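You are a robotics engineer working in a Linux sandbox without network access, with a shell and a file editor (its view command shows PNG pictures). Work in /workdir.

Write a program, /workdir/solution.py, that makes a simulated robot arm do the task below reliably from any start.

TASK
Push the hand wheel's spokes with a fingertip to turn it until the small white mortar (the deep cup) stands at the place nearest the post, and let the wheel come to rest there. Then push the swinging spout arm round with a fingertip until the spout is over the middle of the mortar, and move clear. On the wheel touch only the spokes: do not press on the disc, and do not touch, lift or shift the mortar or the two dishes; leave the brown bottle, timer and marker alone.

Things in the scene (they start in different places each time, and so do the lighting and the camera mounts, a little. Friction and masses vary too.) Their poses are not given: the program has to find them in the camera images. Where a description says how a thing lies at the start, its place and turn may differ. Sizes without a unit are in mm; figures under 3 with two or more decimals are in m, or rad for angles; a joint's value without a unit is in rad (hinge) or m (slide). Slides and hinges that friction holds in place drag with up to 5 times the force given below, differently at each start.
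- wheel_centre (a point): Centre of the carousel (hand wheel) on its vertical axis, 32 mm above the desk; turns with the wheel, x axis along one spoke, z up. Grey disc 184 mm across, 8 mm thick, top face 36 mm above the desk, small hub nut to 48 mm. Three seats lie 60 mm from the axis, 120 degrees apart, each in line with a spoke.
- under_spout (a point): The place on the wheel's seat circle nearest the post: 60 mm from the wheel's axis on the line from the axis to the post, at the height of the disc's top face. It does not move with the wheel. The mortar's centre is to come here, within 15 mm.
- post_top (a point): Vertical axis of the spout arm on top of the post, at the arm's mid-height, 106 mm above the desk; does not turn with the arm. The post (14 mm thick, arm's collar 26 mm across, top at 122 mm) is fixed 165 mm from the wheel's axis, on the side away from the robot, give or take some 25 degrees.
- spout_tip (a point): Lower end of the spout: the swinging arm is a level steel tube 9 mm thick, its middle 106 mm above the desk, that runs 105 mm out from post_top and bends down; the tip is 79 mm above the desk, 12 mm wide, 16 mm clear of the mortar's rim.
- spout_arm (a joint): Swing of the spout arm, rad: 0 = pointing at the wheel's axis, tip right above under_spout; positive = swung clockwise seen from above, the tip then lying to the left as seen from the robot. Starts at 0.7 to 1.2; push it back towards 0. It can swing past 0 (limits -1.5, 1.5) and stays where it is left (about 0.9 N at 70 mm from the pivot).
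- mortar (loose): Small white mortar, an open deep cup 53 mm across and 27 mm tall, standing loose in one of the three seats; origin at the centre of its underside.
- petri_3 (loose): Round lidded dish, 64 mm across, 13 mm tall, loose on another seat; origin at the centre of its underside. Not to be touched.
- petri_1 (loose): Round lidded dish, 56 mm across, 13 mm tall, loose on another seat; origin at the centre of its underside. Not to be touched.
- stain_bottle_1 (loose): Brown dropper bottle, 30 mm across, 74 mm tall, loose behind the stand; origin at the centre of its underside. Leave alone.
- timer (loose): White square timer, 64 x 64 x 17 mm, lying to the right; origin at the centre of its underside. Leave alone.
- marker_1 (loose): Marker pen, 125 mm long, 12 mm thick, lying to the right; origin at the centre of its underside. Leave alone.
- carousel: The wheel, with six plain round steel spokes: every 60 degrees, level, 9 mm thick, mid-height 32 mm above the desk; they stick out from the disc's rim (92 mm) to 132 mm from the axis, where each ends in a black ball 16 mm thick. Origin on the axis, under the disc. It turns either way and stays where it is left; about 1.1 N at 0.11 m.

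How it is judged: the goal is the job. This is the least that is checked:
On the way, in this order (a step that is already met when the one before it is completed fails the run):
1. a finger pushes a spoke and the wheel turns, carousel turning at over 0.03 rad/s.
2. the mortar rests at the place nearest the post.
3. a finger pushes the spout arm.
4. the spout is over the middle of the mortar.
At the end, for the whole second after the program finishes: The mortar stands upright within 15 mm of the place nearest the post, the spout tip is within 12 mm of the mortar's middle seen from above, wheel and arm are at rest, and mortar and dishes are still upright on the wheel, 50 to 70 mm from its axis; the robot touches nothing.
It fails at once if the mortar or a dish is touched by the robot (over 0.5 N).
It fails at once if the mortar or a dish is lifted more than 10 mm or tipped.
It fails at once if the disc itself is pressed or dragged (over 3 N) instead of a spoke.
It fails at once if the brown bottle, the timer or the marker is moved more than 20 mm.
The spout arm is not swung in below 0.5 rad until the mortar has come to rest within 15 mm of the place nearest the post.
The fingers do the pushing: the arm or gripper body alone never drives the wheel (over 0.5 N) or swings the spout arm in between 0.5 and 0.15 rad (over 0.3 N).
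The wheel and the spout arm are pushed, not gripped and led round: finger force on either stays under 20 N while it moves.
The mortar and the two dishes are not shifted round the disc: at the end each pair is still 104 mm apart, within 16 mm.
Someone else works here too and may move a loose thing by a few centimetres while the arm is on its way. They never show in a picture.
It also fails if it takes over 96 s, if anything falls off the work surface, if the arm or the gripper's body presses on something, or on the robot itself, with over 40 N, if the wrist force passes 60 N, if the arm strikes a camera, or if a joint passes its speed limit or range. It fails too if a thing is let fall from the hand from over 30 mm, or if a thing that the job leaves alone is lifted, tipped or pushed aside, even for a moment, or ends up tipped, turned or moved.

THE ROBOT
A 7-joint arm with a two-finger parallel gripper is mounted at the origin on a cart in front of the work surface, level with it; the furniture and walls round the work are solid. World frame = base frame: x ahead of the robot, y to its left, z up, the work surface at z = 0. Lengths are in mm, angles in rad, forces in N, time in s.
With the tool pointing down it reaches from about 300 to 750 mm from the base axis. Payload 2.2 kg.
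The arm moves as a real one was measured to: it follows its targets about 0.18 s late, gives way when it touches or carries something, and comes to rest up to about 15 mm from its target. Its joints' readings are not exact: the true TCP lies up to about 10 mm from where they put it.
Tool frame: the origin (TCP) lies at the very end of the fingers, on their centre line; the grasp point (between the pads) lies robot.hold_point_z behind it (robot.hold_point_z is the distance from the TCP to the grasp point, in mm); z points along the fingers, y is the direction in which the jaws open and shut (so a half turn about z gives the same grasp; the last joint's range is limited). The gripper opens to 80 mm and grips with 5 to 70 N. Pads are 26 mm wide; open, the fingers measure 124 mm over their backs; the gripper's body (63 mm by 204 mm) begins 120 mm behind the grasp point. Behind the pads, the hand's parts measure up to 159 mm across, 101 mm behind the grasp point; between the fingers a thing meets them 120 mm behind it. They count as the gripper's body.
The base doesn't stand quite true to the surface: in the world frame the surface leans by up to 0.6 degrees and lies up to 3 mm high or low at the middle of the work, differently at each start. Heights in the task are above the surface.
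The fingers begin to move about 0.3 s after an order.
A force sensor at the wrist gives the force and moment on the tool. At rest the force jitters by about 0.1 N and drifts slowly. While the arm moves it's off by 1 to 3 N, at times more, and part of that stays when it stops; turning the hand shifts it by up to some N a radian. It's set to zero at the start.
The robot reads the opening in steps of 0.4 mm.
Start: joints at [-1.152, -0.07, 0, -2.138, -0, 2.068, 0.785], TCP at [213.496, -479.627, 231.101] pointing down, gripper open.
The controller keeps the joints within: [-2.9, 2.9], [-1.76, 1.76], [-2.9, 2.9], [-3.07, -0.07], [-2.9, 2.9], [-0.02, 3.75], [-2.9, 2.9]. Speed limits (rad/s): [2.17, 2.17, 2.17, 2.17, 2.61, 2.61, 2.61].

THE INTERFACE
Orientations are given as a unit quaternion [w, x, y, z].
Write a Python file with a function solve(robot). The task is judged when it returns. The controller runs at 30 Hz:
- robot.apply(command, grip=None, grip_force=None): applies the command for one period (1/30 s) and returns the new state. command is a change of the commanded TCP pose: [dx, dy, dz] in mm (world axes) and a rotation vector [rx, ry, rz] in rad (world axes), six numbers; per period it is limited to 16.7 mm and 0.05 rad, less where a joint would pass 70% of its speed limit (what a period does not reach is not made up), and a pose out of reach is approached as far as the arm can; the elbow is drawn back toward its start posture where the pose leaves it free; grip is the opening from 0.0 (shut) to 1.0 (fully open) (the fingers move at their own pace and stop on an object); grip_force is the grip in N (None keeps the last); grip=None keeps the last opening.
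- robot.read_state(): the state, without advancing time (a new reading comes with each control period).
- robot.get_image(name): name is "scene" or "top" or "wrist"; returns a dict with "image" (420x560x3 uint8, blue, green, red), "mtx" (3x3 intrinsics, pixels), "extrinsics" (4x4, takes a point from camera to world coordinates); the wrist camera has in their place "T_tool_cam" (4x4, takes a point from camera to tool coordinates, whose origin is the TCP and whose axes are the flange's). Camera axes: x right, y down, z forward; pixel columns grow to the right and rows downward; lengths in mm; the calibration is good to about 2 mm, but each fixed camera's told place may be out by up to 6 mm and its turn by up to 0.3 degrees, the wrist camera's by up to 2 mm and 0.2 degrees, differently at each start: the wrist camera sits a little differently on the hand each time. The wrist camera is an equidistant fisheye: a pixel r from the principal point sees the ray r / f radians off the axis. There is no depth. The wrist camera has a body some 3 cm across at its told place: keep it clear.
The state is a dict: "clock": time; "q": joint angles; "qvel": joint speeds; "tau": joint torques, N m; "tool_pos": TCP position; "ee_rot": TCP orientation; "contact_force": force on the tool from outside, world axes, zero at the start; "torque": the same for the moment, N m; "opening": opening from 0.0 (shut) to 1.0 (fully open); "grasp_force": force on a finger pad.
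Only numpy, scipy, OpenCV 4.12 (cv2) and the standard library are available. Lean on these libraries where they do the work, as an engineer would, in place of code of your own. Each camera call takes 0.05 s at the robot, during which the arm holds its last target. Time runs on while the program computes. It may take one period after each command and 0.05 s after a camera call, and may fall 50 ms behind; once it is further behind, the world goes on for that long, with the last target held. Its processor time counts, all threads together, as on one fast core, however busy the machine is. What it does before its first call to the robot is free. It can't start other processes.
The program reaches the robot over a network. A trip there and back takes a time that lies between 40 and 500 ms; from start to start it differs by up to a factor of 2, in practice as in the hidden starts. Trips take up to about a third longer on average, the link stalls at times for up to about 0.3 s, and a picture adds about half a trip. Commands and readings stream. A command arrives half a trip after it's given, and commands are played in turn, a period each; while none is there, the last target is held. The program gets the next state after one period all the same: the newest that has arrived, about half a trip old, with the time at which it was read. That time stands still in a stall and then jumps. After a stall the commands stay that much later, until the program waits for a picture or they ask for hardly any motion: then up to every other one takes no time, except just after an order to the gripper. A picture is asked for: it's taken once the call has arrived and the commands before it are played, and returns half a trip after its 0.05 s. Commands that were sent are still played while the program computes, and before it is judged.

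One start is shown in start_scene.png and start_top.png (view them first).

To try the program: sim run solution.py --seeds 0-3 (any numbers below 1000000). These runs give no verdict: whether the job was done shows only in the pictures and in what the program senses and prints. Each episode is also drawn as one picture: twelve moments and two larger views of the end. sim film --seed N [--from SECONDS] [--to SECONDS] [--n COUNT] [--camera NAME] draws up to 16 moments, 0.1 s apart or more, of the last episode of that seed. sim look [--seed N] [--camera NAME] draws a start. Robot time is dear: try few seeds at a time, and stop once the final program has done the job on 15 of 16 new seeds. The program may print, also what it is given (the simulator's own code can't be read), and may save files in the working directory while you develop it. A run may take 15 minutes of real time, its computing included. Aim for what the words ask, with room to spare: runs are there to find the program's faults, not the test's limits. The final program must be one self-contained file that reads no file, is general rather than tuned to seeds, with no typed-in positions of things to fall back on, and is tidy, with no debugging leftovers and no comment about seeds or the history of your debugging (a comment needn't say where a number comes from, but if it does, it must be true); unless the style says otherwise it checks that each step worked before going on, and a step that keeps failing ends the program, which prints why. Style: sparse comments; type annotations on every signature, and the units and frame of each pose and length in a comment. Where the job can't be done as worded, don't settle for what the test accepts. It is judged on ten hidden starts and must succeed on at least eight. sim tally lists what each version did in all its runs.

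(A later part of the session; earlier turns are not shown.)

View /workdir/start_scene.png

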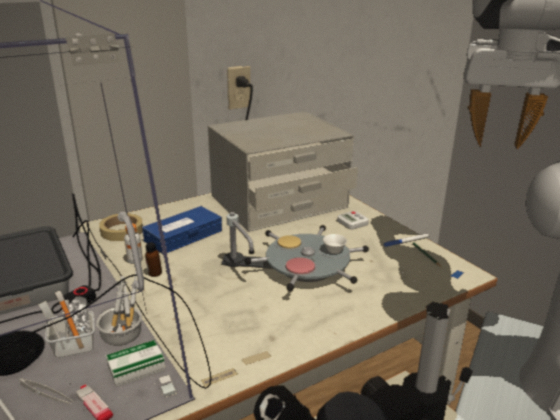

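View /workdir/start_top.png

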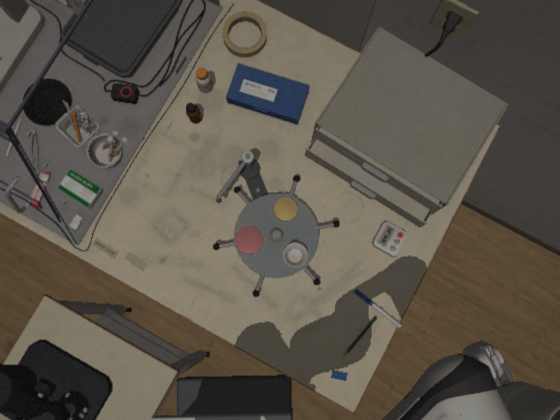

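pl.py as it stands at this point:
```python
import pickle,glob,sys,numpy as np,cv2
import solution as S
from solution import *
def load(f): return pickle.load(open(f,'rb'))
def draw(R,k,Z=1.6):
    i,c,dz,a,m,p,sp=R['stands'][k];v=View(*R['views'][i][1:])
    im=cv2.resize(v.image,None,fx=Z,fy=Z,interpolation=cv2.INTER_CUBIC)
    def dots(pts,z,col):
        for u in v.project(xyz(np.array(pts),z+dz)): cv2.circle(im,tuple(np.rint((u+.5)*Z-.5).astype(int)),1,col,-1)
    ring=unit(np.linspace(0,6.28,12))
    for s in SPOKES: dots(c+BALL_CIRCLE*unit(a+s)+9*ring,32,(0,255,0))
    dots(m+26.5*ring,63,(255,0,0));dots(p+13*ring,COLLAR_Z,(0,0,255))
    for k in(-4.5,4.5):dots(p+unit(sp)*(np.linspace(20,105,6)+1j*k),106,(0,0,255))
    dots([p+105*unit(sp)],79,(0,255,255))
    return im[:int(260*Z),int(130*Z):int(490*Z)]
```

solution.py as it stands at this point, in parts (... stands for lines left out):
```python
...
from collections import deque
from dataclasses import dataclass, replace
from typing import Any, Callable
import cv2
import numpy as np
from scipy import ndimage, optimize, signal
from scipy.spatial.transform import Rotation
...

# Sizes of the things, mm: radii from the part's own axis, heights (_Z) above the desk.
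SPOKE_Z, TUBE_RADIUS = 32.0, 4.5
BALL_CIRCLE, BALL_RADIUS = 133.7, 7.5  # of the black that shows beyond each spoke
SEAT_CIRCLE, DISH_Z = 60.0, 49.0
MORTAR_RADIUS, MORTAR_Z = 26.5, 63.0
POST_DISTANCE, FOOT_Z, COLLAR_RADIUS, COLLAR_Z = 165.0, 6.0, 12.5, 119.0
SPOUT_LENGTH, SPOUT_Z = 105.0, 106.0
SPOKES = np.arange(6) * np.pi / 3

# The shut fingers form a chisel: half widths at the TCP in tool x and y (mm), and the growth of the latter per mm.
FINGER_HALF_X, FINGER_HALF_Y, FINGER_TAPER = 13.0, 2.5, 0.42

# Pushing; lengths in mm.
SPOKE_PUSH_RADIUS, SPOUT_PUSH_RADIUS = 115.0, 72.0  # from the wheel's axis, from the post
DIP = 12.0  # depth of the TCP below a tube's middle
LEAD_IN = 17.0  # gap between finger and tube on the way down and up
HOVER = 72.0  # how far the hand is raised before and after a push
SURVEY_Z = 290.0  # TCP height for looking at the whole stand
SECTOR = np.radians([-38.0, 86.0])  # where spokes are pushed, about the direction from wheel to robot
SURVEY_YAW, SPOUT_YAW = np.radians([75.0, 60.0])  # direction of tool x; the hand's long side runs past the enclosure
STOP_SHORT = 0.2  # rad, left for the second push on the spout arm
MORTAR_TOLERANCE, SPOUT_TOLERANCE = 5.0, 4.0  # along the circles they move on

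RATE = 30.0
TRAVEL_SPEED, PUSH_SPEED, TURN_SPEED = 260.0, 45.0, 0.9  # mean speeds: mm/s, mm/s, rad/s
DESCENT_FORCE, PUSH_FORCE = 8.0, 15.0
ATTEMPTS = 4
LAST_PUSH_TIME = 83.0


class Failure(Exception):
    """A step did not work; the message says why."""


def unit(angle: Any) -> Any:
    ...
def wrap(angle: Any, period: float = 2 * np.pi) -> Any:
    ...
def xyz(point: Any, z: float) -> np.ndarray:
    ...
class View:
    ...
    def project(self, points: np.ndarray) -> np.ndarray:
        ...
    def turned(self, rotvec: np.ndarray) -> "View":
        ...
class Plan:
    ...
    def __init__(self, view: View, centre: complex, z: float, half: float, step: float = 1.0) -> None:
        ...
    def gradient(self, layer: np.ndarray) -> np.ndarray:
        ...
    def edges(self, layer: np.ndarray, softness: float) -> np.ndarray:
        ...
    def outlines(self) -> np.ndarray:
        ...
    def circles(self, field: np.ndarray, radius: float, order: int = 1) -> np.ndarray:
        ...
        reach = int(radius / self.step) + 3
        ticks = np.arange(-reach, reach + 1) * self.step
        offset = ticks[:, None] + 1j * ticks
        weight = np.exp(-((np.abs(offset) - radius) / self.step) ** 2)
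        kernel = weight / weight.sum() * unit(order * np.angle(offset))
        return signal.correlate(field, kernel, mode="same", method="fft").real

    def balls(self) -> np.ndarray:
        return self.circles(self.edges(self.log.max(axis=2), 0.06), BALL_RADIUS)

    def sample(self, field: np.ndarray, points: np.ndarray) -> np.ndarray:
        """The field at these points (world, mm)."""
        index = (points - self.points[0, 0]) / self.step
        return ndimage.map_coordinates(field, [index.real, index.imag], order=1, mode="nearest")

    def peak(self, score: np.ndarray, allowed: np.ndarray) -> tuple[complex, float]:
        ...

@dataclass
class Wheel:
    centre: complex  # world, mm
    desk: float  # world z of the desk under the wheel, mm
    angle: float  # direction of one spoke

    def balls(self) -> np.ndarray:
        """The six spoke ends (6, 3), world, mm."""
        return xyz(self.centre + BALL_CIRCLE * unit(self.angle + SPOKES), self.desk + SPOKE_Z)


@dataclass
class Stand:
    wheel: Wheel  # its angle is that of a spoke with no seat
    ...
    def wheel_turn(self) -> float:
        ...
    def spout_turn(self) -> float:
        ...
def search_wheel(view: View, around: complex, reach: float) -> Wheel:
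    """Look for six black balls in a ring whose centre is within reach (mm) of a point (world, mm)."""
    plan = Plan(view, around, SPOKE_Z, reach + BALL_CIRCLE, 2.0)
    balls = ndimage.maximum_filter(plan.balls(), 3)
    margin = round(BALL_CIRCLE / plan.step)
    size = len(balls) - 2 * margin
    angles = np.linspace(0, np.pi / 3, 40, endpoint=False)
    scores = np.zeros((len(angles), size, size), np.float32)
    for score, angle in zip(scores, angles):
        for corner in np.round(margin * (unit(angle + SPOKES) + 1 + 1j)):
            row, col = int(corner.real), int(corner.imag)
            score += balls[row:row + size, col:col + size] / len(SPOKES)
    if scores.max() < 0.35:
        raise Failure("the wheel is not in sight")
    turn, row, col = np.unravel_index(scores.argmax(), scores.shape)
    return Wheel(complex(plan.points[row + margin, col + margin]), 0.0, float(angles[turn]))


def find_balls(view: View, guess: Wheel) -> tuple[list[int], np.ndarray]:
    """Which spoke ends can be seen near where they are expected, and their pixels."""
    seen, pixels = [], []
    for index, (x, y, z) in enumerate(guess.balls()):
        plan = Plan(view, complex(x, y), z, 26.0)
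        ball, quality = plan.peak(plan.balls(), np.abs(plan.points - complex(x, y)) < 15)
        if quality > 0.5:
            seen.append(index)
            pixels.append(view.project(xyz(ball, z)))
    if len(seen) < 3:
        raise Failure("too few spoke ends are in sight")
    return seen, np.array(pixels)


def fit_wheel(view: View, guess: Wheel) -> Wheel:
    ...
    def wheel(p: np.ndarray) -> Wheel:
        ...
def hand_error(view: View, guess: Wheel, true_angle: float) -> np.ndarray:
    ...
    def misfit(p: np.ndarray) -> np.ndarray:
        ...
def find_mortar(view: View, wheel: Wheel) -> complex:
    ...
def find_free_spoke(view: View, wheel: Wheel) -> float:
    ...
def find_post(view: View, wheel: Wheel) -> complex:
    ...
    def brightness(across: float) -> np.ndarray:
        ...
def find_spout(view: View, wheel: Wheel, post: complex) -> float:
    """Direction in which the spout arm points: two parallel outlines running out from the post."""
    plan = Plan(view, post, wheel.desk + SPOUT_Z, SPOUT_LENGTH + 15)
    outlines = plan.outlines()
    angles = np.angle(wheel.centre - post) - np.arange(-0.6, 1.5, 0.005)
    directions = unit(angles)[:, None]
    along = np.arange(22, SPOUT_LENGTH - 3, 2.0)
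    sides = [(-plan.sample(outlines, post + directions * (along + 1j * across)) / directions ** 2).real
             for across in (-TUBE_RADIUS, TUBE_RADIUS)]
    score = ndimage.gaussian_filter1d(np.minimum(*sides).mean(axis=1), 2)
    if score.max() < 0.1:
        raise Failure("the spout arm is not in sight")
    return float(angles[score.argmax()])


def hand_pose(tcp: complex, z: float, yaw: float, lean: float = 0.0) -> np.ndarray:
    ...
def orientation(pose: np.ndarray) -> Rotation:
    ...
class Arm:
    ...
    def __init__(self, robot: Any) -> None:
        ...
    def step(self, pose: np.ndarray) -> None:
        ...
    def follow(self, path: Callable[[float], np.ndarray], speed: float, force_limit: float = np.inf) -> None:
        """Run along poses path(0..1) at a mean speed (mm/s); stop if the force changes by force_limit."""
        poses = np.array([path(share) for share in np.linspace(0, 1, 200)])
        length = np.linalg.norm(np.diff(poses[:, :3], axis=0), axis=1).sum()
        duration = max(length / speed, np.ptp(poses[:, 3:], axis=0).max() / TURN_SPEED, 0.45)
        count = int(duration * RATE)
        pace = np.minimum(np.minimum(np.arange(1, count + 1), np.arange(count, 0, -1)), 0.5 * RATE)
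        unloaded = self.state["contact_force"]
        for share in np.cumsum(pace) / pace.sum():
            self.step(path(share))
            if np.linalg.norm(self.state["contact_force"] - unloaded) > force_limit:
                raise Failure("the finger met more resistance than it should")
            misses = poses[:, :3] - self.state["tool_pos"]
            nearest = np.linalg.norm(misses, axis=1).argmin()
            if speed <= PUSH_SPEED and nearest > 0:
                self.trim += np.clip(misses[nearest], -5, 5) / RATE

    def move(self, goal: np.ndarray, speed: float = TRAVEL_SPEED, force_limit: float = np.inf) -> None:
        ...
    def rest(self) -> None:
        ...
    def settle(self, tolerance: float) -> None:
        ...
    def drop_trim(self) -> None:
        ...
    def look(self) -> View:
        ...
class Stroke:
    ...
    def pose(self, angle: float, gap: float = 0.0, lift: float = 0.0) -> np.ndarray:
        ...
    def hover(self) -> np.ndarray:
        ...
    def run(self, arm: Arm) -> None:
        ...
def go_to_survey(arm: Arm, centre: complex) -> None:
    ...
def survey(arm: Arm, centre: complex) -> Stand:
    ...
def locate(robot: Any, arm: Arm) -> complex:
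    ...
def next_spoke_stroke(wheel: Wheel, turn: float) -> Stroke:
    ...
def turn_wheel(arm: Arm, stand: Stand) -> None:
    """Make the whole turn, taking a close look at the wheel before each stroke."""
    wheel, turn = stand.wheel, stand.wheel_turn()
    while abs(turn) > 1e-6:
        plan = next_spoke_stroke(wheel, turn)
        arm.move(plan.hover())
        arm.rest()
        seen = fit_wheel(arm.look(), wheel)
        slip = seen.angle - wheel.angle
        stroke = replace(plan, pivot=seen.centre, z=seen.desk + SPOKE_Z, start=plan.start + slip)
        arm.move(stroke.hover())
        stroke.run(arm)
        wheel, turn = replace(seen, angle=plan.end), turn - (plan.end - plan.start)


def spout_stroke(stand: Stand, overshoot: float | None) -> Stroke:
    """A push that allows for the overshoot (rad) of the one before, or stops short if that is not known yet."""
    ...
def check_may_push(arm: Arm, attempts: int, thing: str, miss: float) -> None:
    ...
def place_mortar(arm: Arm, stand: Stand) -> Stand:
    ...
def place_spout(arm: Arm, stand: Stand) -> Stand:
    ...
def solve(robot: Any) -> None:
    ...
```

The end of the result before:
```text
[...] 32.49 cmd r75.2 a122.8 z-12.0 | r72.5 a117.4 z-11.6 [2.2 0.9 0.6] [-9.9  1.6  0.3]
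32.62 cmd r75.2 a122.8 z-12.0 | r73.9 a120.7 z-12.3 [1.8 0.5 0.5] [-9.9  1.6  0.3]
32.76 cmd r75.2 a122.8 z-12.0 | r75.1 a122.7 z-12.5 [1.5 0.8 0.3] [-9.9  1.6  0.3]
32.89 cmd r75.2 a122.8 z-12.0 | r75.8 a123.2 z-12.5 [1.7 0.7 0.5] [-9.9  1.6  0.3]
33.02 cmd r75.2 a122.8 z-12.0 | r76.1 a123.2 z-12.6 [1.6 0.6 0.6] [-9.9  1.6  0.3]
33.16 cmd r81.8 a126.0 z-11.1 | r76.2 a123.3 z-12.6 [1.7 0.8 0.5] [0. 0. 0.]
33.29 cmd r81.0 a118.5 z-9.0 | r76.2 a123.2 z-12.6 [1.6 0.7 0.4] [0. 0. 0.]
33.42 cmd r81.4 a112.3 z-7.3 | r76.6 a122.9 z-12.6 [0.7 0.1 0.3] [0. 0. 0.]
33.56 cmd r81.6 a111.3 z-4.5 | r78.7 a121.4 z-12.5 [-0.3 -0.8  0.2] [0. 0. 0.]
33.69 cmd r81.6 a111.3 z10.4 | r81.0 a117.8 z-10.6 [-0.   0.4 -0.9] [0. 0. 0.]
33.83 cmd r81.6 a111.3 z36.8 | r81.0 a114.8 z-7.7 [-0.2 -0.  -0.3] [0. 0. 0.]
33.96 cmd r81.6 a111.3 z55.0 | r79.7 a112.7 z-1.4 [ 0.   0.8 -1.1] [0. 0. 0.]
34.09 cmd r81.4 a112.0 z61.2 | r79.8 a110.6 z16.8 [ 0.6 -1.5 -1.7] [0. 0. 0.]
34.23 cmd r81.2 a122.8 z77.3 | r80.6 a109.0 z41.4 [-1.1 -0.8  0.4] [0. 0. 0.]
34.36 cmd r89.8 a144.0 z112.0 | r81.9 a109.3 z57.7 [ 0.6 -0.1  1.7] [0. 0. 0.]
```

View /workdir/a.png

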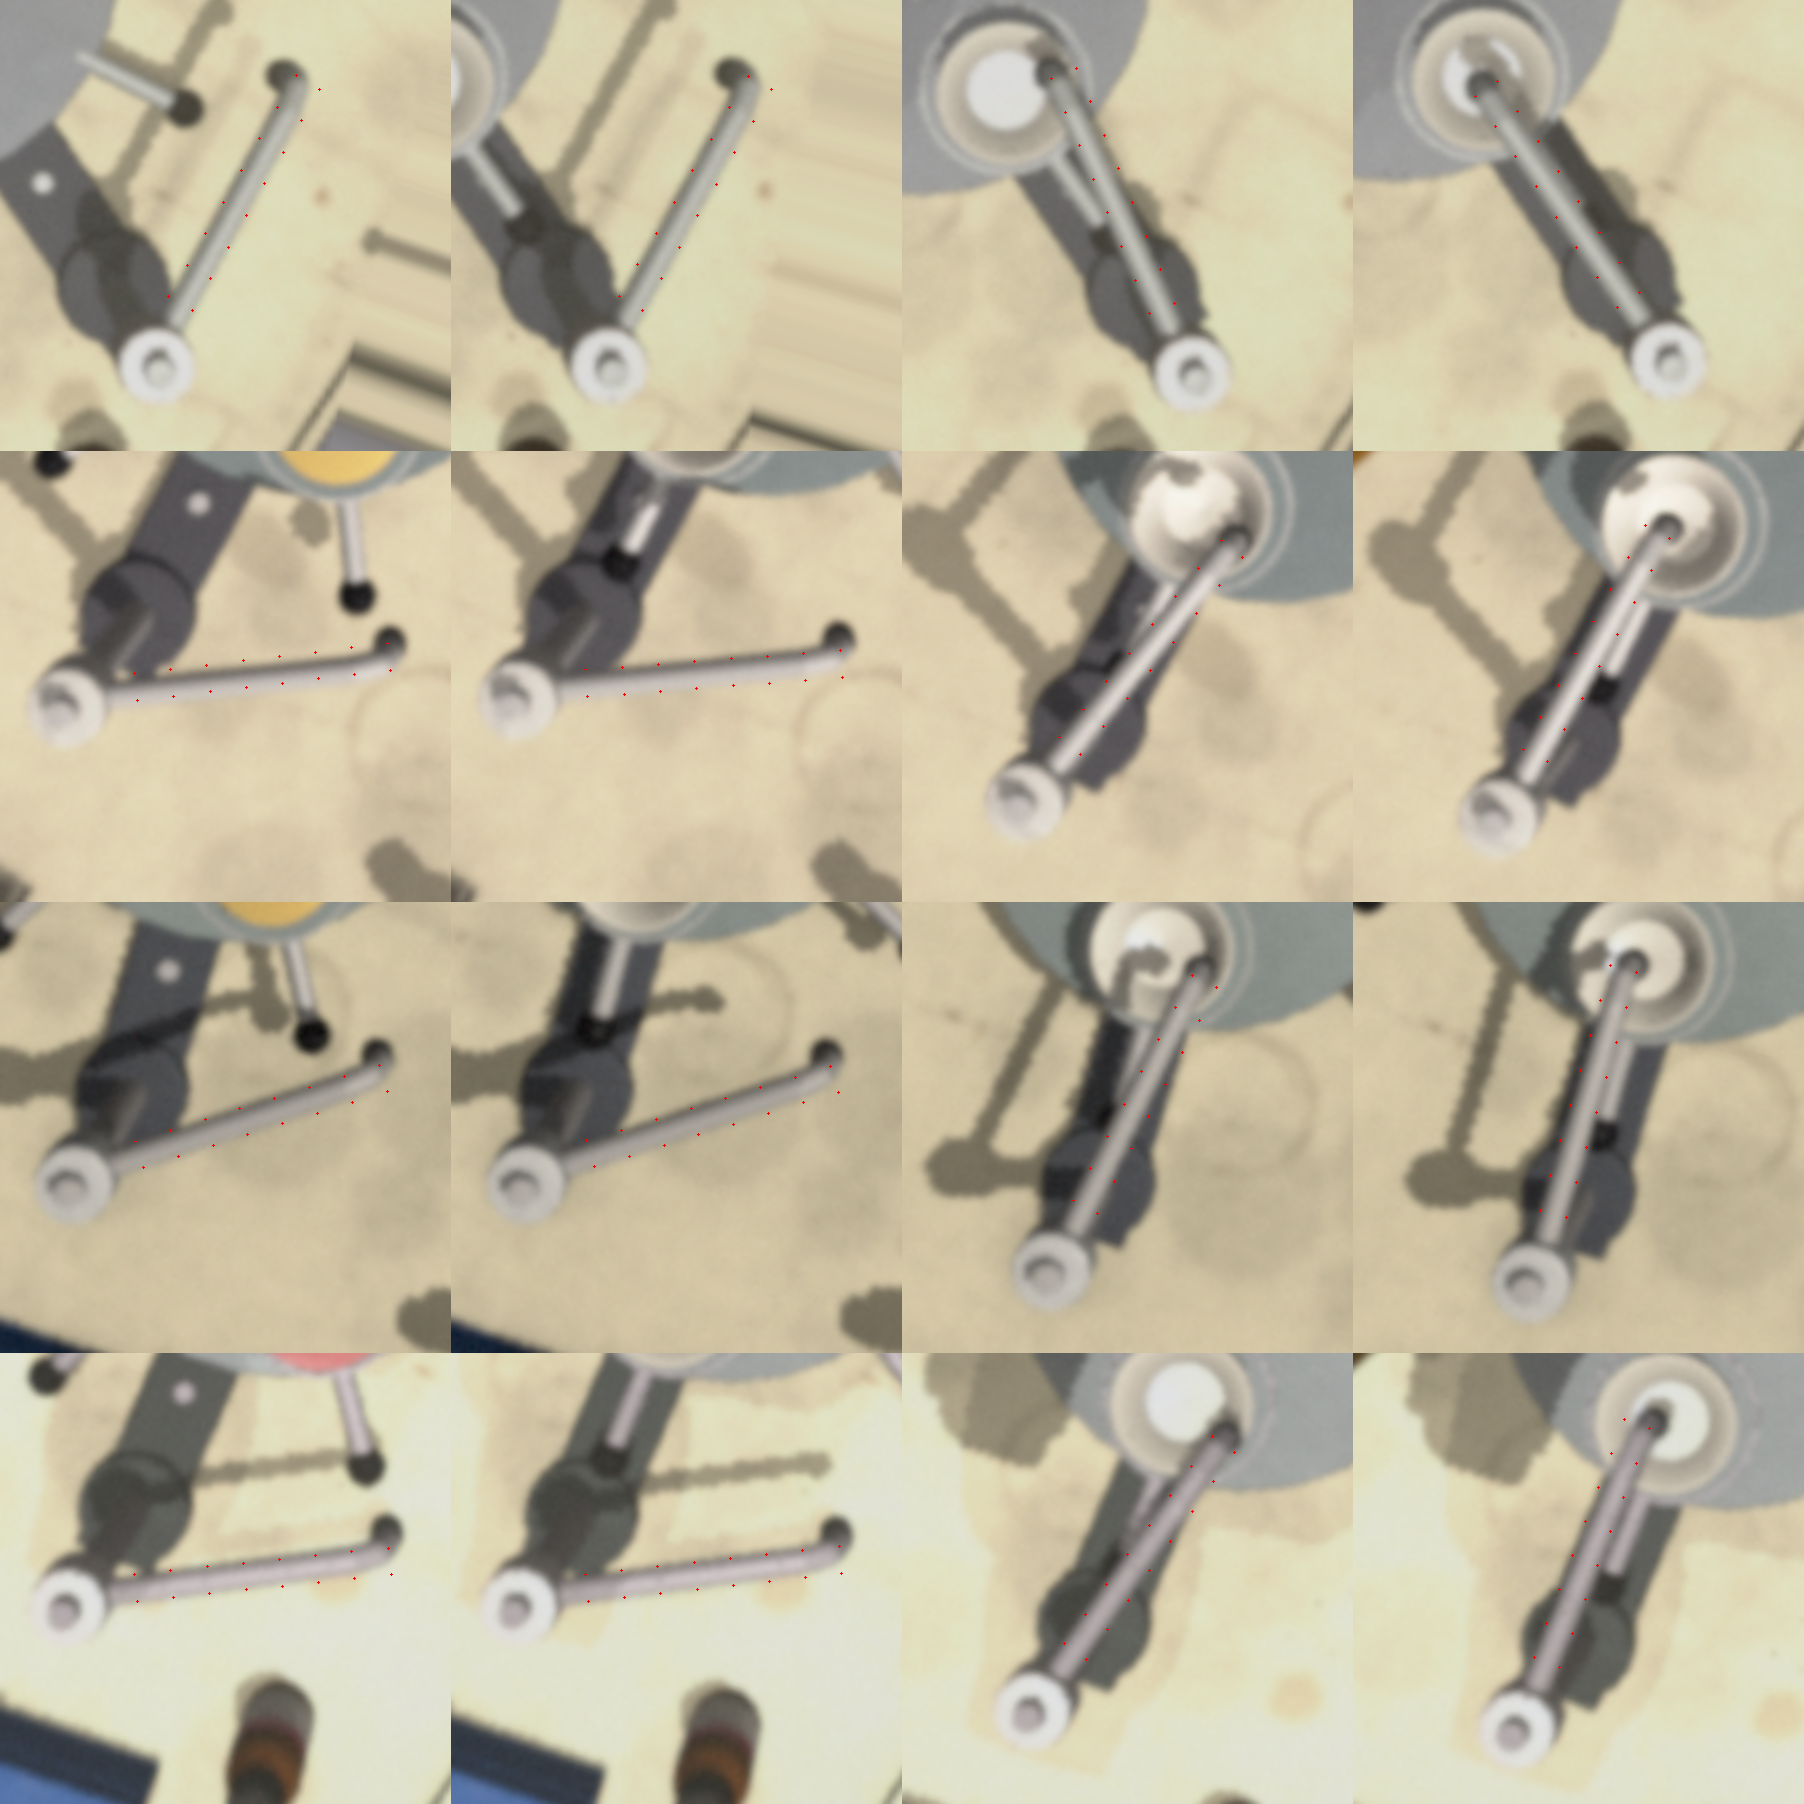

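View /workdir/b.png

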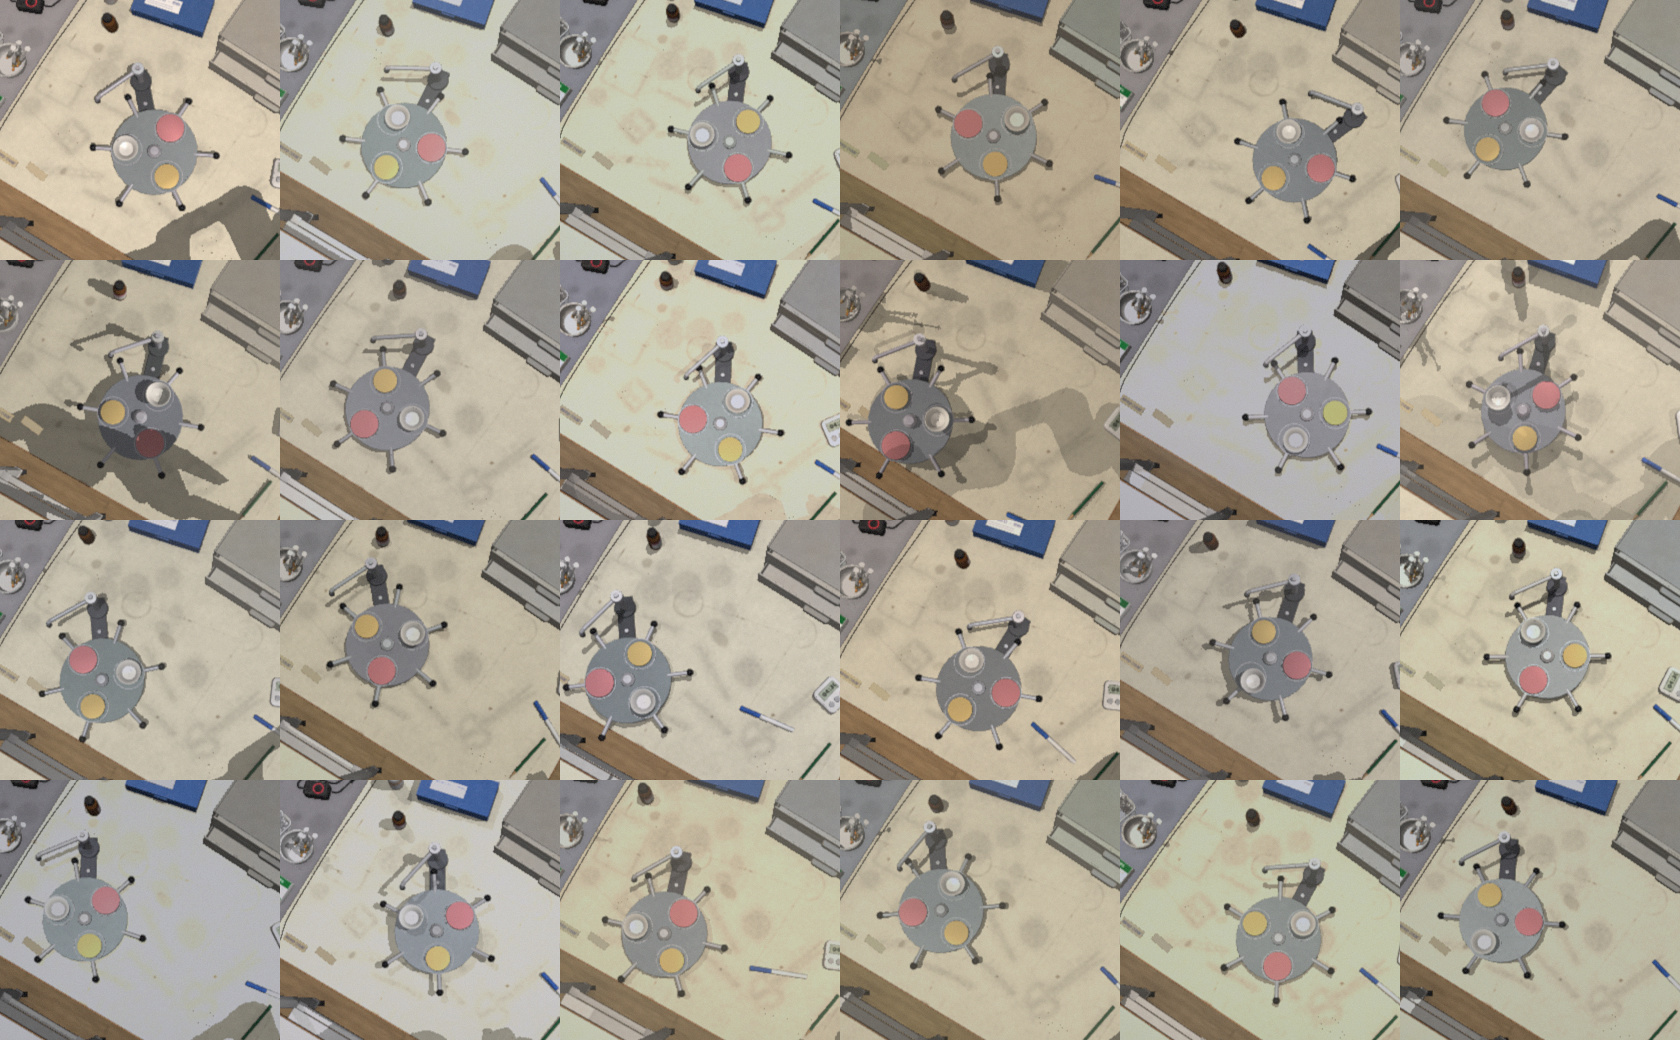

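```bash
cd /workdir; cat > v.py <<'E'
from pl import *
ims=[]
for f in sorted(glob.glob('d/r_*')):
    R=load(f);print(f)
    for k in range(len(R['stands'])):
        i,c,dz,a,m,p,sp=R['stands'][k];v=View(*R['views'][i][1:]);w=Wheel(c,dz,a);p=find_post(v,w);sp=find_spout(v,w,p);o=[]
        for z in (80,84,88):
            e=p+105*unit(sp);pl=Plan(v,e,dz+z,22,.5)
            q,s=pl.peak(pl.circles(pl.edges(pl.log.max(2),.04),5.7),abs(pl.points-e)<8)
            o.append((complex(np.round((q-e)/unit(sp),1)),round(s,2)))
            if z==84:
                im=cv2.resize(np.clip(np.exp(pl.log)-12,0,255).astype(np.uint8),None,fx=2,fy=2);u=(q-pl.points[0,0])*4;cv2.circle(im,(round(u.imag),round(u.real)),24,(0,0,255),1);ims.append(im)
        print('  %.3f'%wrap(np.angle(c-p)-sp),o)
ims+=[ims[0]*0]*(-len(ims)%9)
cv2.imwrite('a.png',np.vstack([np.hstack(ims[i:i+9]) for i in range(0,len(ims),9)]))
E
python3 v.py
```

View /workdir/a.png

```text
d/r_1799214675_519_-74.pkl
  0.780 [((-0.2+1.1j), 0.77), ((0.5+1.9j), 0.77), ((0.9+2.9j), 0.77)]
  0.775 [((0.1+0.5j), 0.77), ((0.5+1.4j), 0.77), ((0.8+2.4j), 0.77)]
  -0.035 [((0.4+0.2j), 0.66), ((0.7-0.2j), 0.67), ((1.3-0.5j), 0.67)]
  0.000 [((-0.2-1.8j), 0.71), ((0.7-2.5j), 0.71), ((1-2.9j), 0.71)]
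d/r_1799214699_564_25.pkl
  0.760 [((0.8-1.4j), 0.74), ((0.7-0.9j), 0.74), ((0.6-0.3j), 0.74)]
  0.775 [((0.6-0.3j), 0.76), ((0.9+0.3j), 0.75), ((0.7+1.2j), 0.75)]
  -0.105 [((1.3-1.6j), 0.7), ((1.8-1.8j), 0.7), ((2.2-2.1j), 0.7)]
  -0.060 [((0.9-2.3j), 0.69), ((1.3-2.6j), 0.69), ((1.7-2.9j), 0.69)]
  -0.060 [((1.6-2.2j), 0.67), ((1.6-2.2j), 0.67), ((2-2.5j), 0.67)]
  -0.060 [((1.6-2.2j), 0.67), ((2-2.4j), 0.67), ((2-2.5j), 0.67)]
d/r_1799214811_510_-98.pkl
  1.220 [((1+2j), 0.78), ((0.6+3.5j), 0.79), ((0.6+4.5j), 0.78)]
  1.220 [((0.1+2.5j), 0.78), ((0.1+3.5j), 0.78), ((0.1+5j), 0.78)]
  -0.080 [((0.3+0.6j), 0.63), ((0.4+0.1j), 0.63), ((0.6-0.4j), 0.63)]
d/r_1799214815_577_-40.pkl
  1.115 [((0.4+1.4j), 0.74), ((0.3+2.5j), 0.74), ((-0.2+3.3j), 0.74)]
  1.120 [((0.6+2j), 0.76), ((0.5+3.2j), 0.76), ((-0+4j), 0.76)]
  -0.125 [((0.1-2.1j), 0.67), ((0.5-2.4j), 0.67), ((0.5-2.4j), 0.67)]
d/r_1799214818_505_83.pkl
  0.805 [((0.5+2.2j), 0.77), ((0.8+2.6j), 0.77), ((1.1+3.7j), 0.77)]
  0.795 [((0.2+1.1j), 0.77), ((0.5+2.2j), 0.77), ((0.5+2.9j), 0.77)]
  -0.075 [((0.5-0.5j), 0.72), ((1-1j), 0.72), ((1-1.5j), 0.72)]
d/r_1799214934_578_-38.pkl
  1.115 [((0.8+1.6j), 0.75), ((0.3+2.5j), 0.75), ((-0.2+3.4j), 0.75)]
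  1.120 [((1.2+1.9j), 0.77), ((0.5+3.2j), 0.77), ((0.4+4.3j), 0.77)]
  0.195 [((0.7+2.9j), 0.66), ((1.1+2.8j), 0.66), ((1.3+3.2j), 0.66)]
  0.000 [((0.1+1.1j), 0.65), ((0.5+0.9j), 0.65), ((0.6+0.8j), 0.65)]
d/r_1799214942_467_-99.pkl
  0.960 [((0.1-3.5j), 0.81), ((0.2-2j), 0.81), ((0.4-1j), 0.81)]
  1.005 [((0.1+1.5j), 0.79), ((0.2+2.5j), 0.79), ((-0.2+4j), 0.79)]
  0.195 [((1.2+0.9j), 0.61), ((1.8+0.9j), 0.61), ((1.9+0.9j), 0.62)]
  0.005 [((0.3-0.5j), 0.72), ((0.9-0.7j), 0.72), ((1.2-1.1j), 0.72)]
d/r_1799214947_541_-66.pkl
  0.980 [((0.1+2j), 0.78), ((0.3+2.6j), 0.78), ((0.2+4.1j), 0.78)]
  0.985 [((0.1+2.1j), 0.78), ((-0.1+3.2j), 0.78), ((0.2+4.1j), 0.77)]
  0.195 [((1.1+2.3j), 0.63), ((1.1+2.3j), 0.63), ((1.5+2.5j), 0.63)]
  -0.015 [((0.3-1j), 0.73), ((0.9-1.3j), 0.72), ((1-1.8j), 0.72)]
d/r_1799214955_582_19.pkl
  1.065 [((-0.3+2j), 0.8), ((-0.2+3j), 0.8), ((-0+4.5j), 0.8)]
  1.060 [((0.2+2j), 0.78), ((-0.1+3j), 0.78), ((-0.1+4j), 0.78)]
  0.220 [((0.3+1.4j), 0.66), ((0.9+1.3j), 0.67), ((1.2+0.9j), 0.66)]
  -0.040 [((0.4-2.5j), 0.75), ((0.6-3j), 0.75), ((1.2-3.3j), 0.75)]
  0.025 [((0.2-1.6j), 0.76), ((0.8-1.8j), 0.76), ((1.5-2.1j), 0.76)]
```

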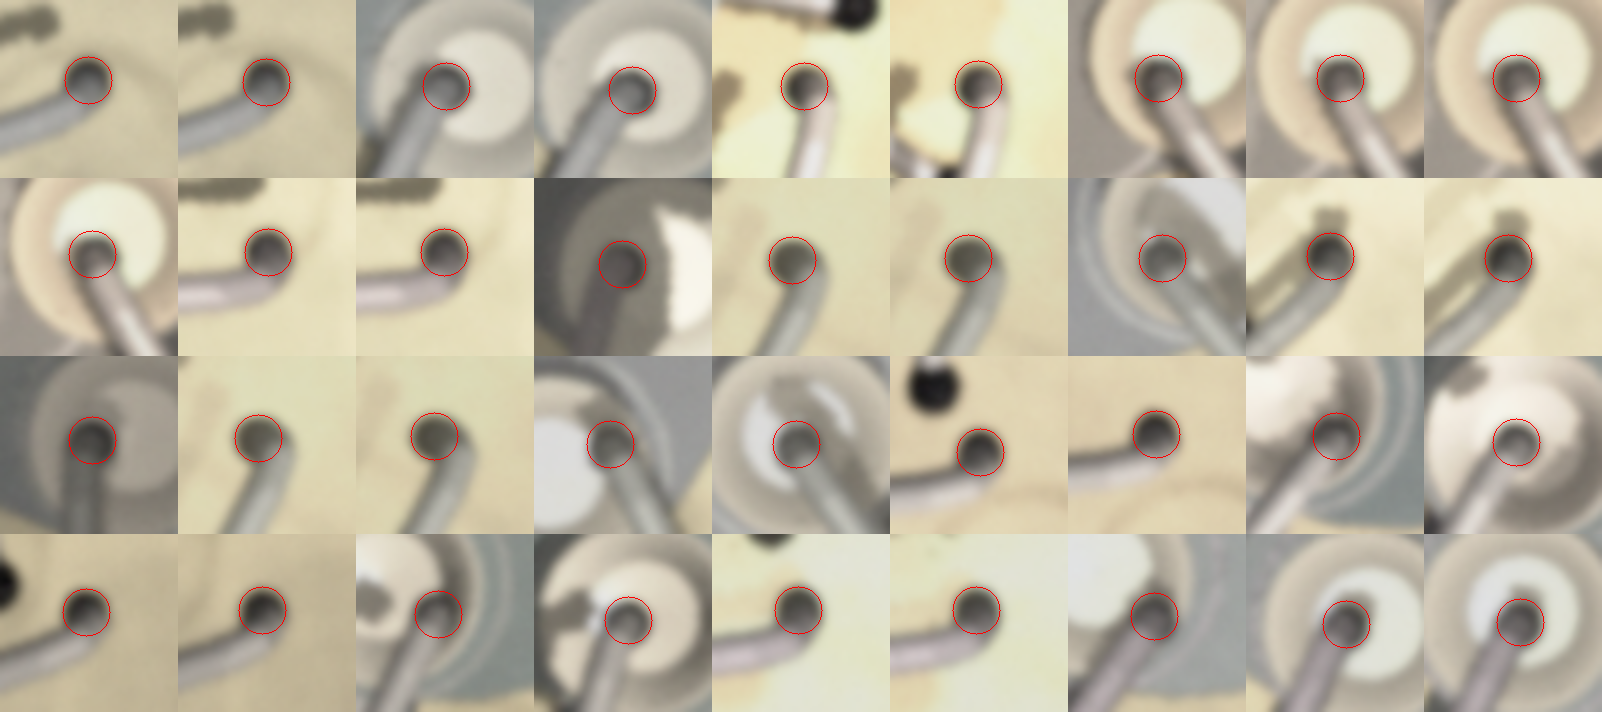

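```bash
cd /workdir; python3 - <<'E'
s=open('/workdir/solution.py').read()
def rep(a,b):
    global s
    assert s.count(a)==1,a
    s=s.replace(a,b)
rep("SPOUT_LENGTH, SPOUT_Z = 105.0, 106.0","SPOUT_LENGTH, SPOUT_Z, NOZZLE_RADIUS, NOZZLE_Z = 105.0, 106.0, 5.7, 81.0")
rep("two parallel outlines running out from the post.","two parallel outlines that end at the dark nozzle.")
rep('''    score = ndimage.gaussian_filter1d(np.minimum(*sides).mean(axis=1), 2)
    if score.max() < 0.1:
        raise Failure("the spout arm is not in sight")
    return float(angles[score.argmax()])
''','''    tube = ndimage.gaussian_filter1d(np.minimum(*sides).mean(axis=1), 2)
    plan = Plan(view, post, wheel.desk + NOZZLE_Z, SPOUT_LENGTH + 15)
    nozzles = plan.dark_circles(NOZZLE_RADIUS)
    ends = post + SPOUT_LENGTH * unit(angles)
    best = np.argmax(tube + 0.4 * plan.sample(ndimage.maximum_filter(nozzles, 7), ends))
    nozzle, quality = plan.peak(nozzles, np.abs(plan.points - ends[best]) < 6)
    if tube[best] < 0.05 or quality < 0.25:
        raise Failure("the spout is not in sight")
    return float(np.angle(nozzle - post))
''')
rep('''    def balls(self) -> np.ndarray:
        return self.circles(self.edges(self.log.max(axis=2), 0.06), BALL_RADIUS)
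''','''    def dark_circles(self, radius: float) -> np.ndarray:
        """How well a dark spot of this radius (mm) fits each point."""
        return self.circles(self.edges(self.log.max(axis=2), 0.06), radius)
''')
rep("maximum_filter(plan.balls(), 3)","maximum_filter(plan.dark_circles(BALL_RADIUS), 3)")
rep("plan.peak(plan.balls(), ","plan.peak(plan.dark_circles(BALL_RADIUS), ")
rep('''        seen = fit_wheel(arm.look(), wheel)
        slip = seen.angle - wheel.angle
        stroke = replace(plan, pivot=seen.centre, z=seen.desk + SPOKE_Z, start=plan.start + slip)
''','''        try:
            seen = fit_wheel(arm.look(), wheel)
            if abs(seen.centre - wheel.centre) > 12 or abs(seen.desk - wheel.desk) > 9:
                raise Failure("the wheel is not seen where it was")
        except Failure:
            if wheel is not stand.wheel:
                raise
            seen = wheel  # nothing has been touched since the survey, so that still holds
        stroke = replace(plan, pivot=seen.centre, z=seen.desk + SPOKE_Z, start=plan.start + seen.angle - wheel.angle)
''')
rep('''"""Run along poses path(0..1) at a mean speed (mm/s); stop if the force changes by force_limit."""''',
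'''"""Run along poses path(0..1) at a mean speed (mm/s); stop if the force changes by force_limit (N).

        Slow moves are trimmed towards the nearest point of the path, which the readings' delay does not upset.
        """''')
rep('''DESCENT_FORCE, PUSH_FORCE = 8.0, 15.0
ATTEMPTS = 4
LAST_PUSH_TIME = 83.0''','''DESCENT_FORCE, PUSH_FORCE = 8.0, 15.0  # N; more than this ends a stroke
ATTEMPTS = 4
LAST_PUSH_TIME = 82.0  # s''')
rep("RATE = 30.0","RATE = 30.0  # Hz")
rep("SECTOR = np.radians([-38.0, 86.0])  # where","SECTOR = np.radians([-38.0, 86.0])  # where")
open('/workdir/solution.py','w').write(s)
E
cat > chk.py <<'E'
from pl import *
import sys
n=int(sys.argv[1]);Q=[];pk=Plan.peak
def peak(s,sc,al):
    q,v=pk(s,sc,al);Q.append((v,pk(s,sc,al&(abs(s.points-q)>6))[1] if (al&(abs(s.points-q)>6)).any() else 0));return q,v
Plan.peak=peak
for f in sorted(glob.glob('d/r_*'))[-n:]:
    R=load(f);o=[];sw=[]
    for i,c,dz,a,m,p,sp in R['stands']:
        v=View(*R['views'][i][1:]);w=Wheel(c,dz,a);nb=len(find_balls(v,w)[0]);Q.clear();find_mortar(v,w);p=find_post(v,w);sp=find_spout(v,w,p)
        o.append([nb,Q[0][0],Q[0][0]-Q[0][1],Q[1][0],Q[1][0]-Q[1][1],Q[2][0]]);sw.append(wrap(np.angle(c-p)-sp))
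    print(f[12:],'min balls,mortar,margin,collar,margin,nozzle',np.min(o,0).round(2),np.round(sw,3))
E
python3 chk.py 20; cat solution.py hook.py > dev.py; sim run dev.py --seeds 18,20,23,25,32,8
```

```text
75_519_-74.pkl min balls,mortar,margin,collar,margin,nozzle [5.   0.59 0.35 0.38 0.18 0.57] [ 0.766  0.765 -0.035  0.023]
99_564_25.pkl min balls,mortar,margin,collar,margin,nozzle [5.   0.64 0.34 0.43 0.25 0.59] [ 0.772  0.775 -0.093 -0.04  -0.04  -0.04 ]
11_510_-98.pkl min balls,mortar,margin,collar,margin,nozzle [5.   0.54 0.13 0.31 0.17 0.53] [ 1.195  1.195 -0.082]
15_577_-40.pkl min balls,mortar,margin,collar,margin,nozzle [4.   0.44 0.25 0.38 0.21 0.57] [ 1.1    1.099 -0.106]
18_505_83.pkl min balls,mortar,margin,collar,margin,nozzle [5.   0.49 0.17 0.4  0.24 0.63] [ 0.783  0.78  -0.069]
34_578_-38.pkl min balls,mortar,margin,collar,margin,nozzle [4.   0.31 0.1  0.39 0.25 0.55] [ 1.099  1.103  0.169 -0.007]
42_467_-99.pkl min balls,mortar,margin,collar,margin,nozzle [4.   0.61 0.3  0.35 0.25 0.53] [0.986 0.986 0.183 0.01 ]
47_541_-66.pkl min balls,mortar,margin,collar,margin,nozzle [5.   0.57 0.35 0.38 0.27 0.54] [ 0.96   0.962  0.172 -0.004]
55_582_19.pkl min balls,mortar,margin,collar,margin,nozzle [4.   0.43 0.03 0.28 0.13 0.57] [ 1.044  1.038  0.203 -0.012  0.039]
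seed 18: ran (39.08 s, 0.28 s of it while the program computed)
  peaks (forces smoothed over 0.04 s; joint_speed as a share of its limit): {'wrist_N': 2.82, 'joint_speed': 0.57}
  printed:
    t6.0 survey c 483.5,-127.1 z 3.4 ang 1.244 | mortar r 60.8 rel 0.1 turn -65.4 deg | post r 167.6 dir -54.0 | swing 1.007 miss 66.8
       close: d (5.3+4.2j) dz 0.5 da 0.6
       stroke t8.5-17.1 192->126 lean 0 r 113.5..121.0 dip max 18.9 med 11.6 F 4.3 q7 -1.55 trim [0. 0. 0.]
    t19.1 survey c 483.6,-127.8 z 3.2 ang 0.132 | mortar r 60.0 rel 0.5 turn -1.7 deg | post r 162.8 dir -53.6 | swing 1.043 miss 107.7
       stroke t21.9-27.8 67->114 lean 8 r 70.4..83.9 dip max 15.3 med 11.5 F 2.7 q7 -0.72 trim [0. 0. 0.]
    t29.6 survey c 483.2,-127.9 z 2.4 ang 0.132 | mortar r 60.1 rel 0.8 turn -1.8 deg | post r 164.2 dir -53.6 | swing 0.151 miss 13.9
       stroke t31.1-35.9 114->122 lean 8 r 75.7..81.2 dip max 16.6 med 12.0 F 2.1 q7 -0.72 trim [0. 0. 0.]
    t37.6 survey c 483.5,-127.9 z 2.9 ang 0.135 | mortar r 59.9 rel 0.4 turn -1.7 deg | post r 163.7 dir -53.6 | swing 0.036 miss 2.0
    Finished: the mortar is 1.8 mm from its place and the spout 2.4 mm from the mortar's middle.
    hand err [ 1.19  1.33 -1.68]
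seed 20: ran (54.76 s, 0.22 s of it while the program computed)
  peaks (forces smoothed over 0.04 s; joint_speed as a share of its limit): {'wrist_N': 3.81, 'joint_speed': 0.51}
  printed:
    t5.4 survey c 497.0,-73.8 z 1.6 ang 0.338 | mortar r 60.5 rel -2.2 turn 28.6 deg | post r 164.4 dir -14.2 | swing 1.016 miss 133.5
       close: d (3.1+3.7j) dz 1.6 da 0.4
       stroke t7.9-13.7 140->168 lean 0 r 114.2..119.9 dip max 17.5 med 12.6 F 3.3 q7 -0.63 trim [0. 0. 0.]
    t15.8 survey c 497.1,-74.2 z 1.4 ang 0.841 | mortar r 60.0 rel -2.1 turn -0.3 deg | post r 164.5 dir -14.2 | swing 1.017 miss 106.4
       stroke t17.5-24.4 108->154 lean 8 r 67.1..80.9 dip max 16.7 med 11.6 F 4.3 q7 -0.51 trim [0. 0. 0.]
    t26.3 survey c 496.9,-74.1 z 1.0 ang 0.841 | mortar r 59.9 rel -1.7 turn -0.9 deg | post r 165.4 dir -14.3 | swing 0.185 miss 18.5
       stroke t27.8-33.7 154->164 lean 8 r 69.6..80.2 dip max 16.0 med 10.7 F 3.9 q7 -0.53 trim [0. 0. 0.]
    t35.5 survey c 497.1,-74.2 z 1.3 ang 0.842 | mortar r 59.7 rel -2.1 turn 8.6 deg | post r 163.0 dir -5.2 | swing -0.222 miss -14.2
       stroke t36.9-42.6 -173->-181 lean 9 r 67.1..79.8 dip max 15.9 med 12.2 F 3.8 q7 -0.65 trim [0. 0. 0.]
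    t44.4 survey c 496.9,-74.0 z 1.0 ang 0.841 | mortar r 60.0 rel -2.3 turn -0.2 deg | post r 165.1 dir -14.3 | swing 0.102 miss 10.5
       stroke t45.9-51.5 159->165 lean 8 r 69.3..80.3 dip max 15.6 med 10.8 F 3.8 q7 -0.53 trim [0. 0. 0.]
    t53.3 survey c 497.1,-74.2 z 1.3 ang 0.842 | mortar r 59.7 rel -2.1 turn 8.8 deg | post r 162.0 dir -5.1 | swing -0.229 miss -14.7
    Stopped: the spout is still 15 mm off after 4 attempts and 53 s.
    hand err [ 1.68  0.32 -1.76]
seed 23: ran (47.23 s, 0.28 s of it while the program computed)
  peaks (forces smoothed over 0.04 s; joint_speed as a share of its limit): {'wrist_N': 3.77, 'joint_speed': 0.61}
  printed:
    t5.4 survey c 477.8,66.5 z 2.9 ang 1.616 | mortar r 58.6 rel -0.7 turn 80.6 deg | post r 164.2 dir -7.5 | swing 1.041 miss 146.9
       close: d (-0.3+5j) dz 6.5 da 0.7
       stroke t8.0-15.3 213->274 lean 0 r 114.3..120.9 dip max 13.5 med 12.3 F 5.0 q7 -2.48 trim [0. 0. 0.]
       close: d (-0.5+0.6j) dz -2.3 da 1.4
       stroke t19.0-24.3 155->173 lean 0 r 113.7..120.0 dip max 18.6 med 13.0 F 2.4 q7 -0.35 trim [0. 0. 0.]
    t26.2 survey c 478.0,66.3 z 4.0 ang 0.941 | mortar r 59.6 rel 1.2 turn -2.4 deg | post r 163.5 dir -7.3 | swing 1.047 miss 107.4
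       stroke t28.2-35.2 113->160 lean 28 r 69.3..86.4 dip max 18.4 med 10.5 F 4.2 q7 -0.86 trim [0. 0. 0.]
    t36.8 survey c 477.4,66.0 z 3.7 ang 0.938 | mortar r 59.5 rel 1.3 turn -2.3 deg | post r 164.2 dir -7.2 | swing 0.196 miss 18.1
       stroke t38.4-44.1 160->170 lean 28 r 71.0..85.2 dip max 15.3 med 11.4 F 4.8 q7 -0.88 trim [0. 0. 0.]
    t45.8 survey c 477.6,66.7 z 4.2 ang 0.944 | mortar r 59.7 rel 0.7 turn -2.3 deg | post r 164.0 dir -7.6 | swing -0.002 miss -2.6
    Finished: the mortar is 2.4 mm from its place and the spout 2.7 mm from the mortar's middle.
    hand err [ 1.13  0.46 -2.09]
seed 25: ran (37.6 s, 0.17 s of it while the program computed)
  peaks (forces smoothed over 0.04 s; joint_speed as a share of its limit): {'wrist_N': 2.56, 'joint_speed': 0.56}
  printed:
    t5.3 survey c 500.1,-40.4 z 1.1 ang 0.090 | mortar r 59.6 rel 0.3 turn -79.7 deg | post r 165.7 dir -14.2 | swing 0.779 miss 43.9
       close: d (1.2+2.5j) dz 2.9 da 0.6
       stroke t8.3-16.9 246->165 lean 0 r 112.9..118.3 dip max 18.2 med 12.0 F 3.3 q7 -2.37 trim [0. 0. 0.]
    t18.9 survey c 500.5,-40.8 z 2.2 ang 0.826 | mortar r 58.4 rel 1.3 turn -2.9 deg | post r 165.1 dir -14.3 | swing 0.778 miss 78.7
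       stroke t20.6-26.2 121->153 lean 10 r 69.3..81.6 dip max 17.3 med 12.0 F 2.3 q7 -0.48 trim [0. 0. 0.]
    t28.0 survey c 500.1,-41.0 z 1.1 ang 0.824 | mortar r 59.2 rel 2.3 turn -3.7 deg | post r 165.7 dir -14.2 | swing 0.188 miss 16.0
       stroke t29.5-34.4 153->161 lean 10 r 70.4..81.4 dip max 16.3 med 11.6 F 2.1 q7 -0.50 trim [0. 0. 0.]
    t36.2 survey c 500.3,-40.5 z 1.7 ang 0.826 | mortar r 59.4 rel 1.4 turn -3.1 deg | post r 165.3 dir -14.4 | swing 0.028 miss -0.2
    Finished: the mortar is 3.3 mm from its place and the spout 1.1 mm from the mortar's middle.
    hand err [ 1.12  0.47 -1.76]
seed 32: ran (50.74 s, 0.11 s of it while the program computed)
  peaks (forces smoothed over 0.04 s; joint_speed as a share of its limit): {'wrist_N': 5.86, 'joint_speed': 0.58}
  printed:
    t5.4 survey c 543.2,49.0 z 3.0 ang 0.194 | mortar r 60.0 rel 0.5 turn -72.4 deg | post r 164.7 dir -0.7 | swing 1.162 miss 83.0
       close: d (-0.8+2j) dz 3.4 da 0.6
       stroke t8.4-16.2 252->179 lean 0 r 114.2..120.6 dip max 18.3 med 12.2 F 3.9 q7 -2.28 trim [0. 0. 0.]
    t18.1 survey c 543.0,48.7 z 3.5 ang 1.047 | mortar r 60.3 rel 0.4 turn -1.0 deg | post r 164.6 dir -0.6 | swing 1.161 miss 120.8
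       stroke t20.2-28.4 113->167 lean 28 r 67.4..88.2 dip max 17.9 med 10.3 F 6.3 q7 -0.78 trim [0. 0. 0.]
    t30.6 survey c 542.8,48.3 z 2.5 ang 1.043 | mortar r 60.4 rel 0.4 turn -0.8 deg | post r 165.1 dir -0.6 | swing 0.225 miss 22.7
       stroke t32.1-38.0 167->180 lean 28 r 70.1..83.5 dip max 13.7 med 10.6 F 6.0 q7 -0.81 trim [0. 0. 0.]
    t39.7 survey c 542.9,49.0 z 3.0 ang 1.048 | mortar r 60.3 rel -0.1 turn -0.7 deg | post r 164.8 dir -0.8 | swing -0.048 miss -5.8
       stroke t41.2-47.7 -180->-183 lean 28 r 66.2..77.1 dip max 14.5 med 13.1 F 4.0 q7 -0.84 trim [0. 0. 0.]
    t49.3 survey c 542.9,49.1 z 2.8 ang 1.048 | mortar r 60.3 rel -0.1 turn -0.7 deg | post r 164.9 dir -0.7 | swing -0.014 miss -2.1
    Finished: the mortar is 0.8 mm from its place and the spout 2.2 mm from the mortar's middle.
    hand err [ 1.29  0.77 -1.65]
seed 8: ran (41.94 s, 0.11 s of it while the program computed)
  peaks (forces smoothed over 0.04 s; joint_speed as a share of its limit): {'wrist_N': 6.58, 'joint_speed': 0.57}
  printed:
    t5.7 survey c 564.8,26.8 z 1.5 ang 0.349 | mortar r 59.6 rel 34.2 turn -85.5 deg | post r 165.2 dir 28.7 | swing 0.777 miss 44.3
       close: d (0.7+0.6j) dz 5.4 da 0.5
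       stroke t8.9-17.4 261->175 lean 0 r 113.6..122.3 dip max 17.7 med 12.2 F 7.4 q7 -2.45 trim [0. 0. 0.]
    t19.5 survey c 564.7,26.5 z 1.1 ang 0.972 | mortar r 60.2 rel 34.8 turn -1.7 deg | post r 165.5 dir 28.8 | swing 0.774 miss 79.5
       stroke t21.1-28.5 165->196 lean 28 r 64.5..78.2 dip max 14.6 med 10.1 F 7.3 q7 -0.79 trim [0. 0. 0.]
    t30.2 survey c 564.7,26.3 z 1.6 ang 0.972 | mortar r 60.2 rel 34.8 turn -1.8 deg | post r 165.4 dir 28.7 | swing 0.178 miss 16.8
       stroke t31.8-38.5 -164->-154 lean 28 r 70.3..78.4 dip max 11.1 med 10.3 F 5.8 q7 -0.78 trim [0. 0. 0.]
    t40.5 survey c 564.7,26.4 z 1.2 ang 0.972 | mortar r 60.1 rel 34.9 turn -1.8 deg | post r 165.6 dir 28.8 | swing 0.044 miss 2.8
    Finished: the mortar is 1.9 mm from its place and the spout 2.8 mm from the mortar's middle.
    hand err [ 1.78  0.92 -1.72]
seed 8 drawn, picture: /workdir/pics/film_21_8.png
seed 18 drawn, picture: /workdir/pics/film_21_18.png
seed 20 drawn, picture: /workdir/pics/film_21_20.png
seed 23 drawn, picture: /workdir/pics/film_21_23.png
seed 25 drawn, picture: /workdir/pics/film_21_25.png
seed 32 drawn, picture: /workdir/pics/film_21_32.png
6 run
```

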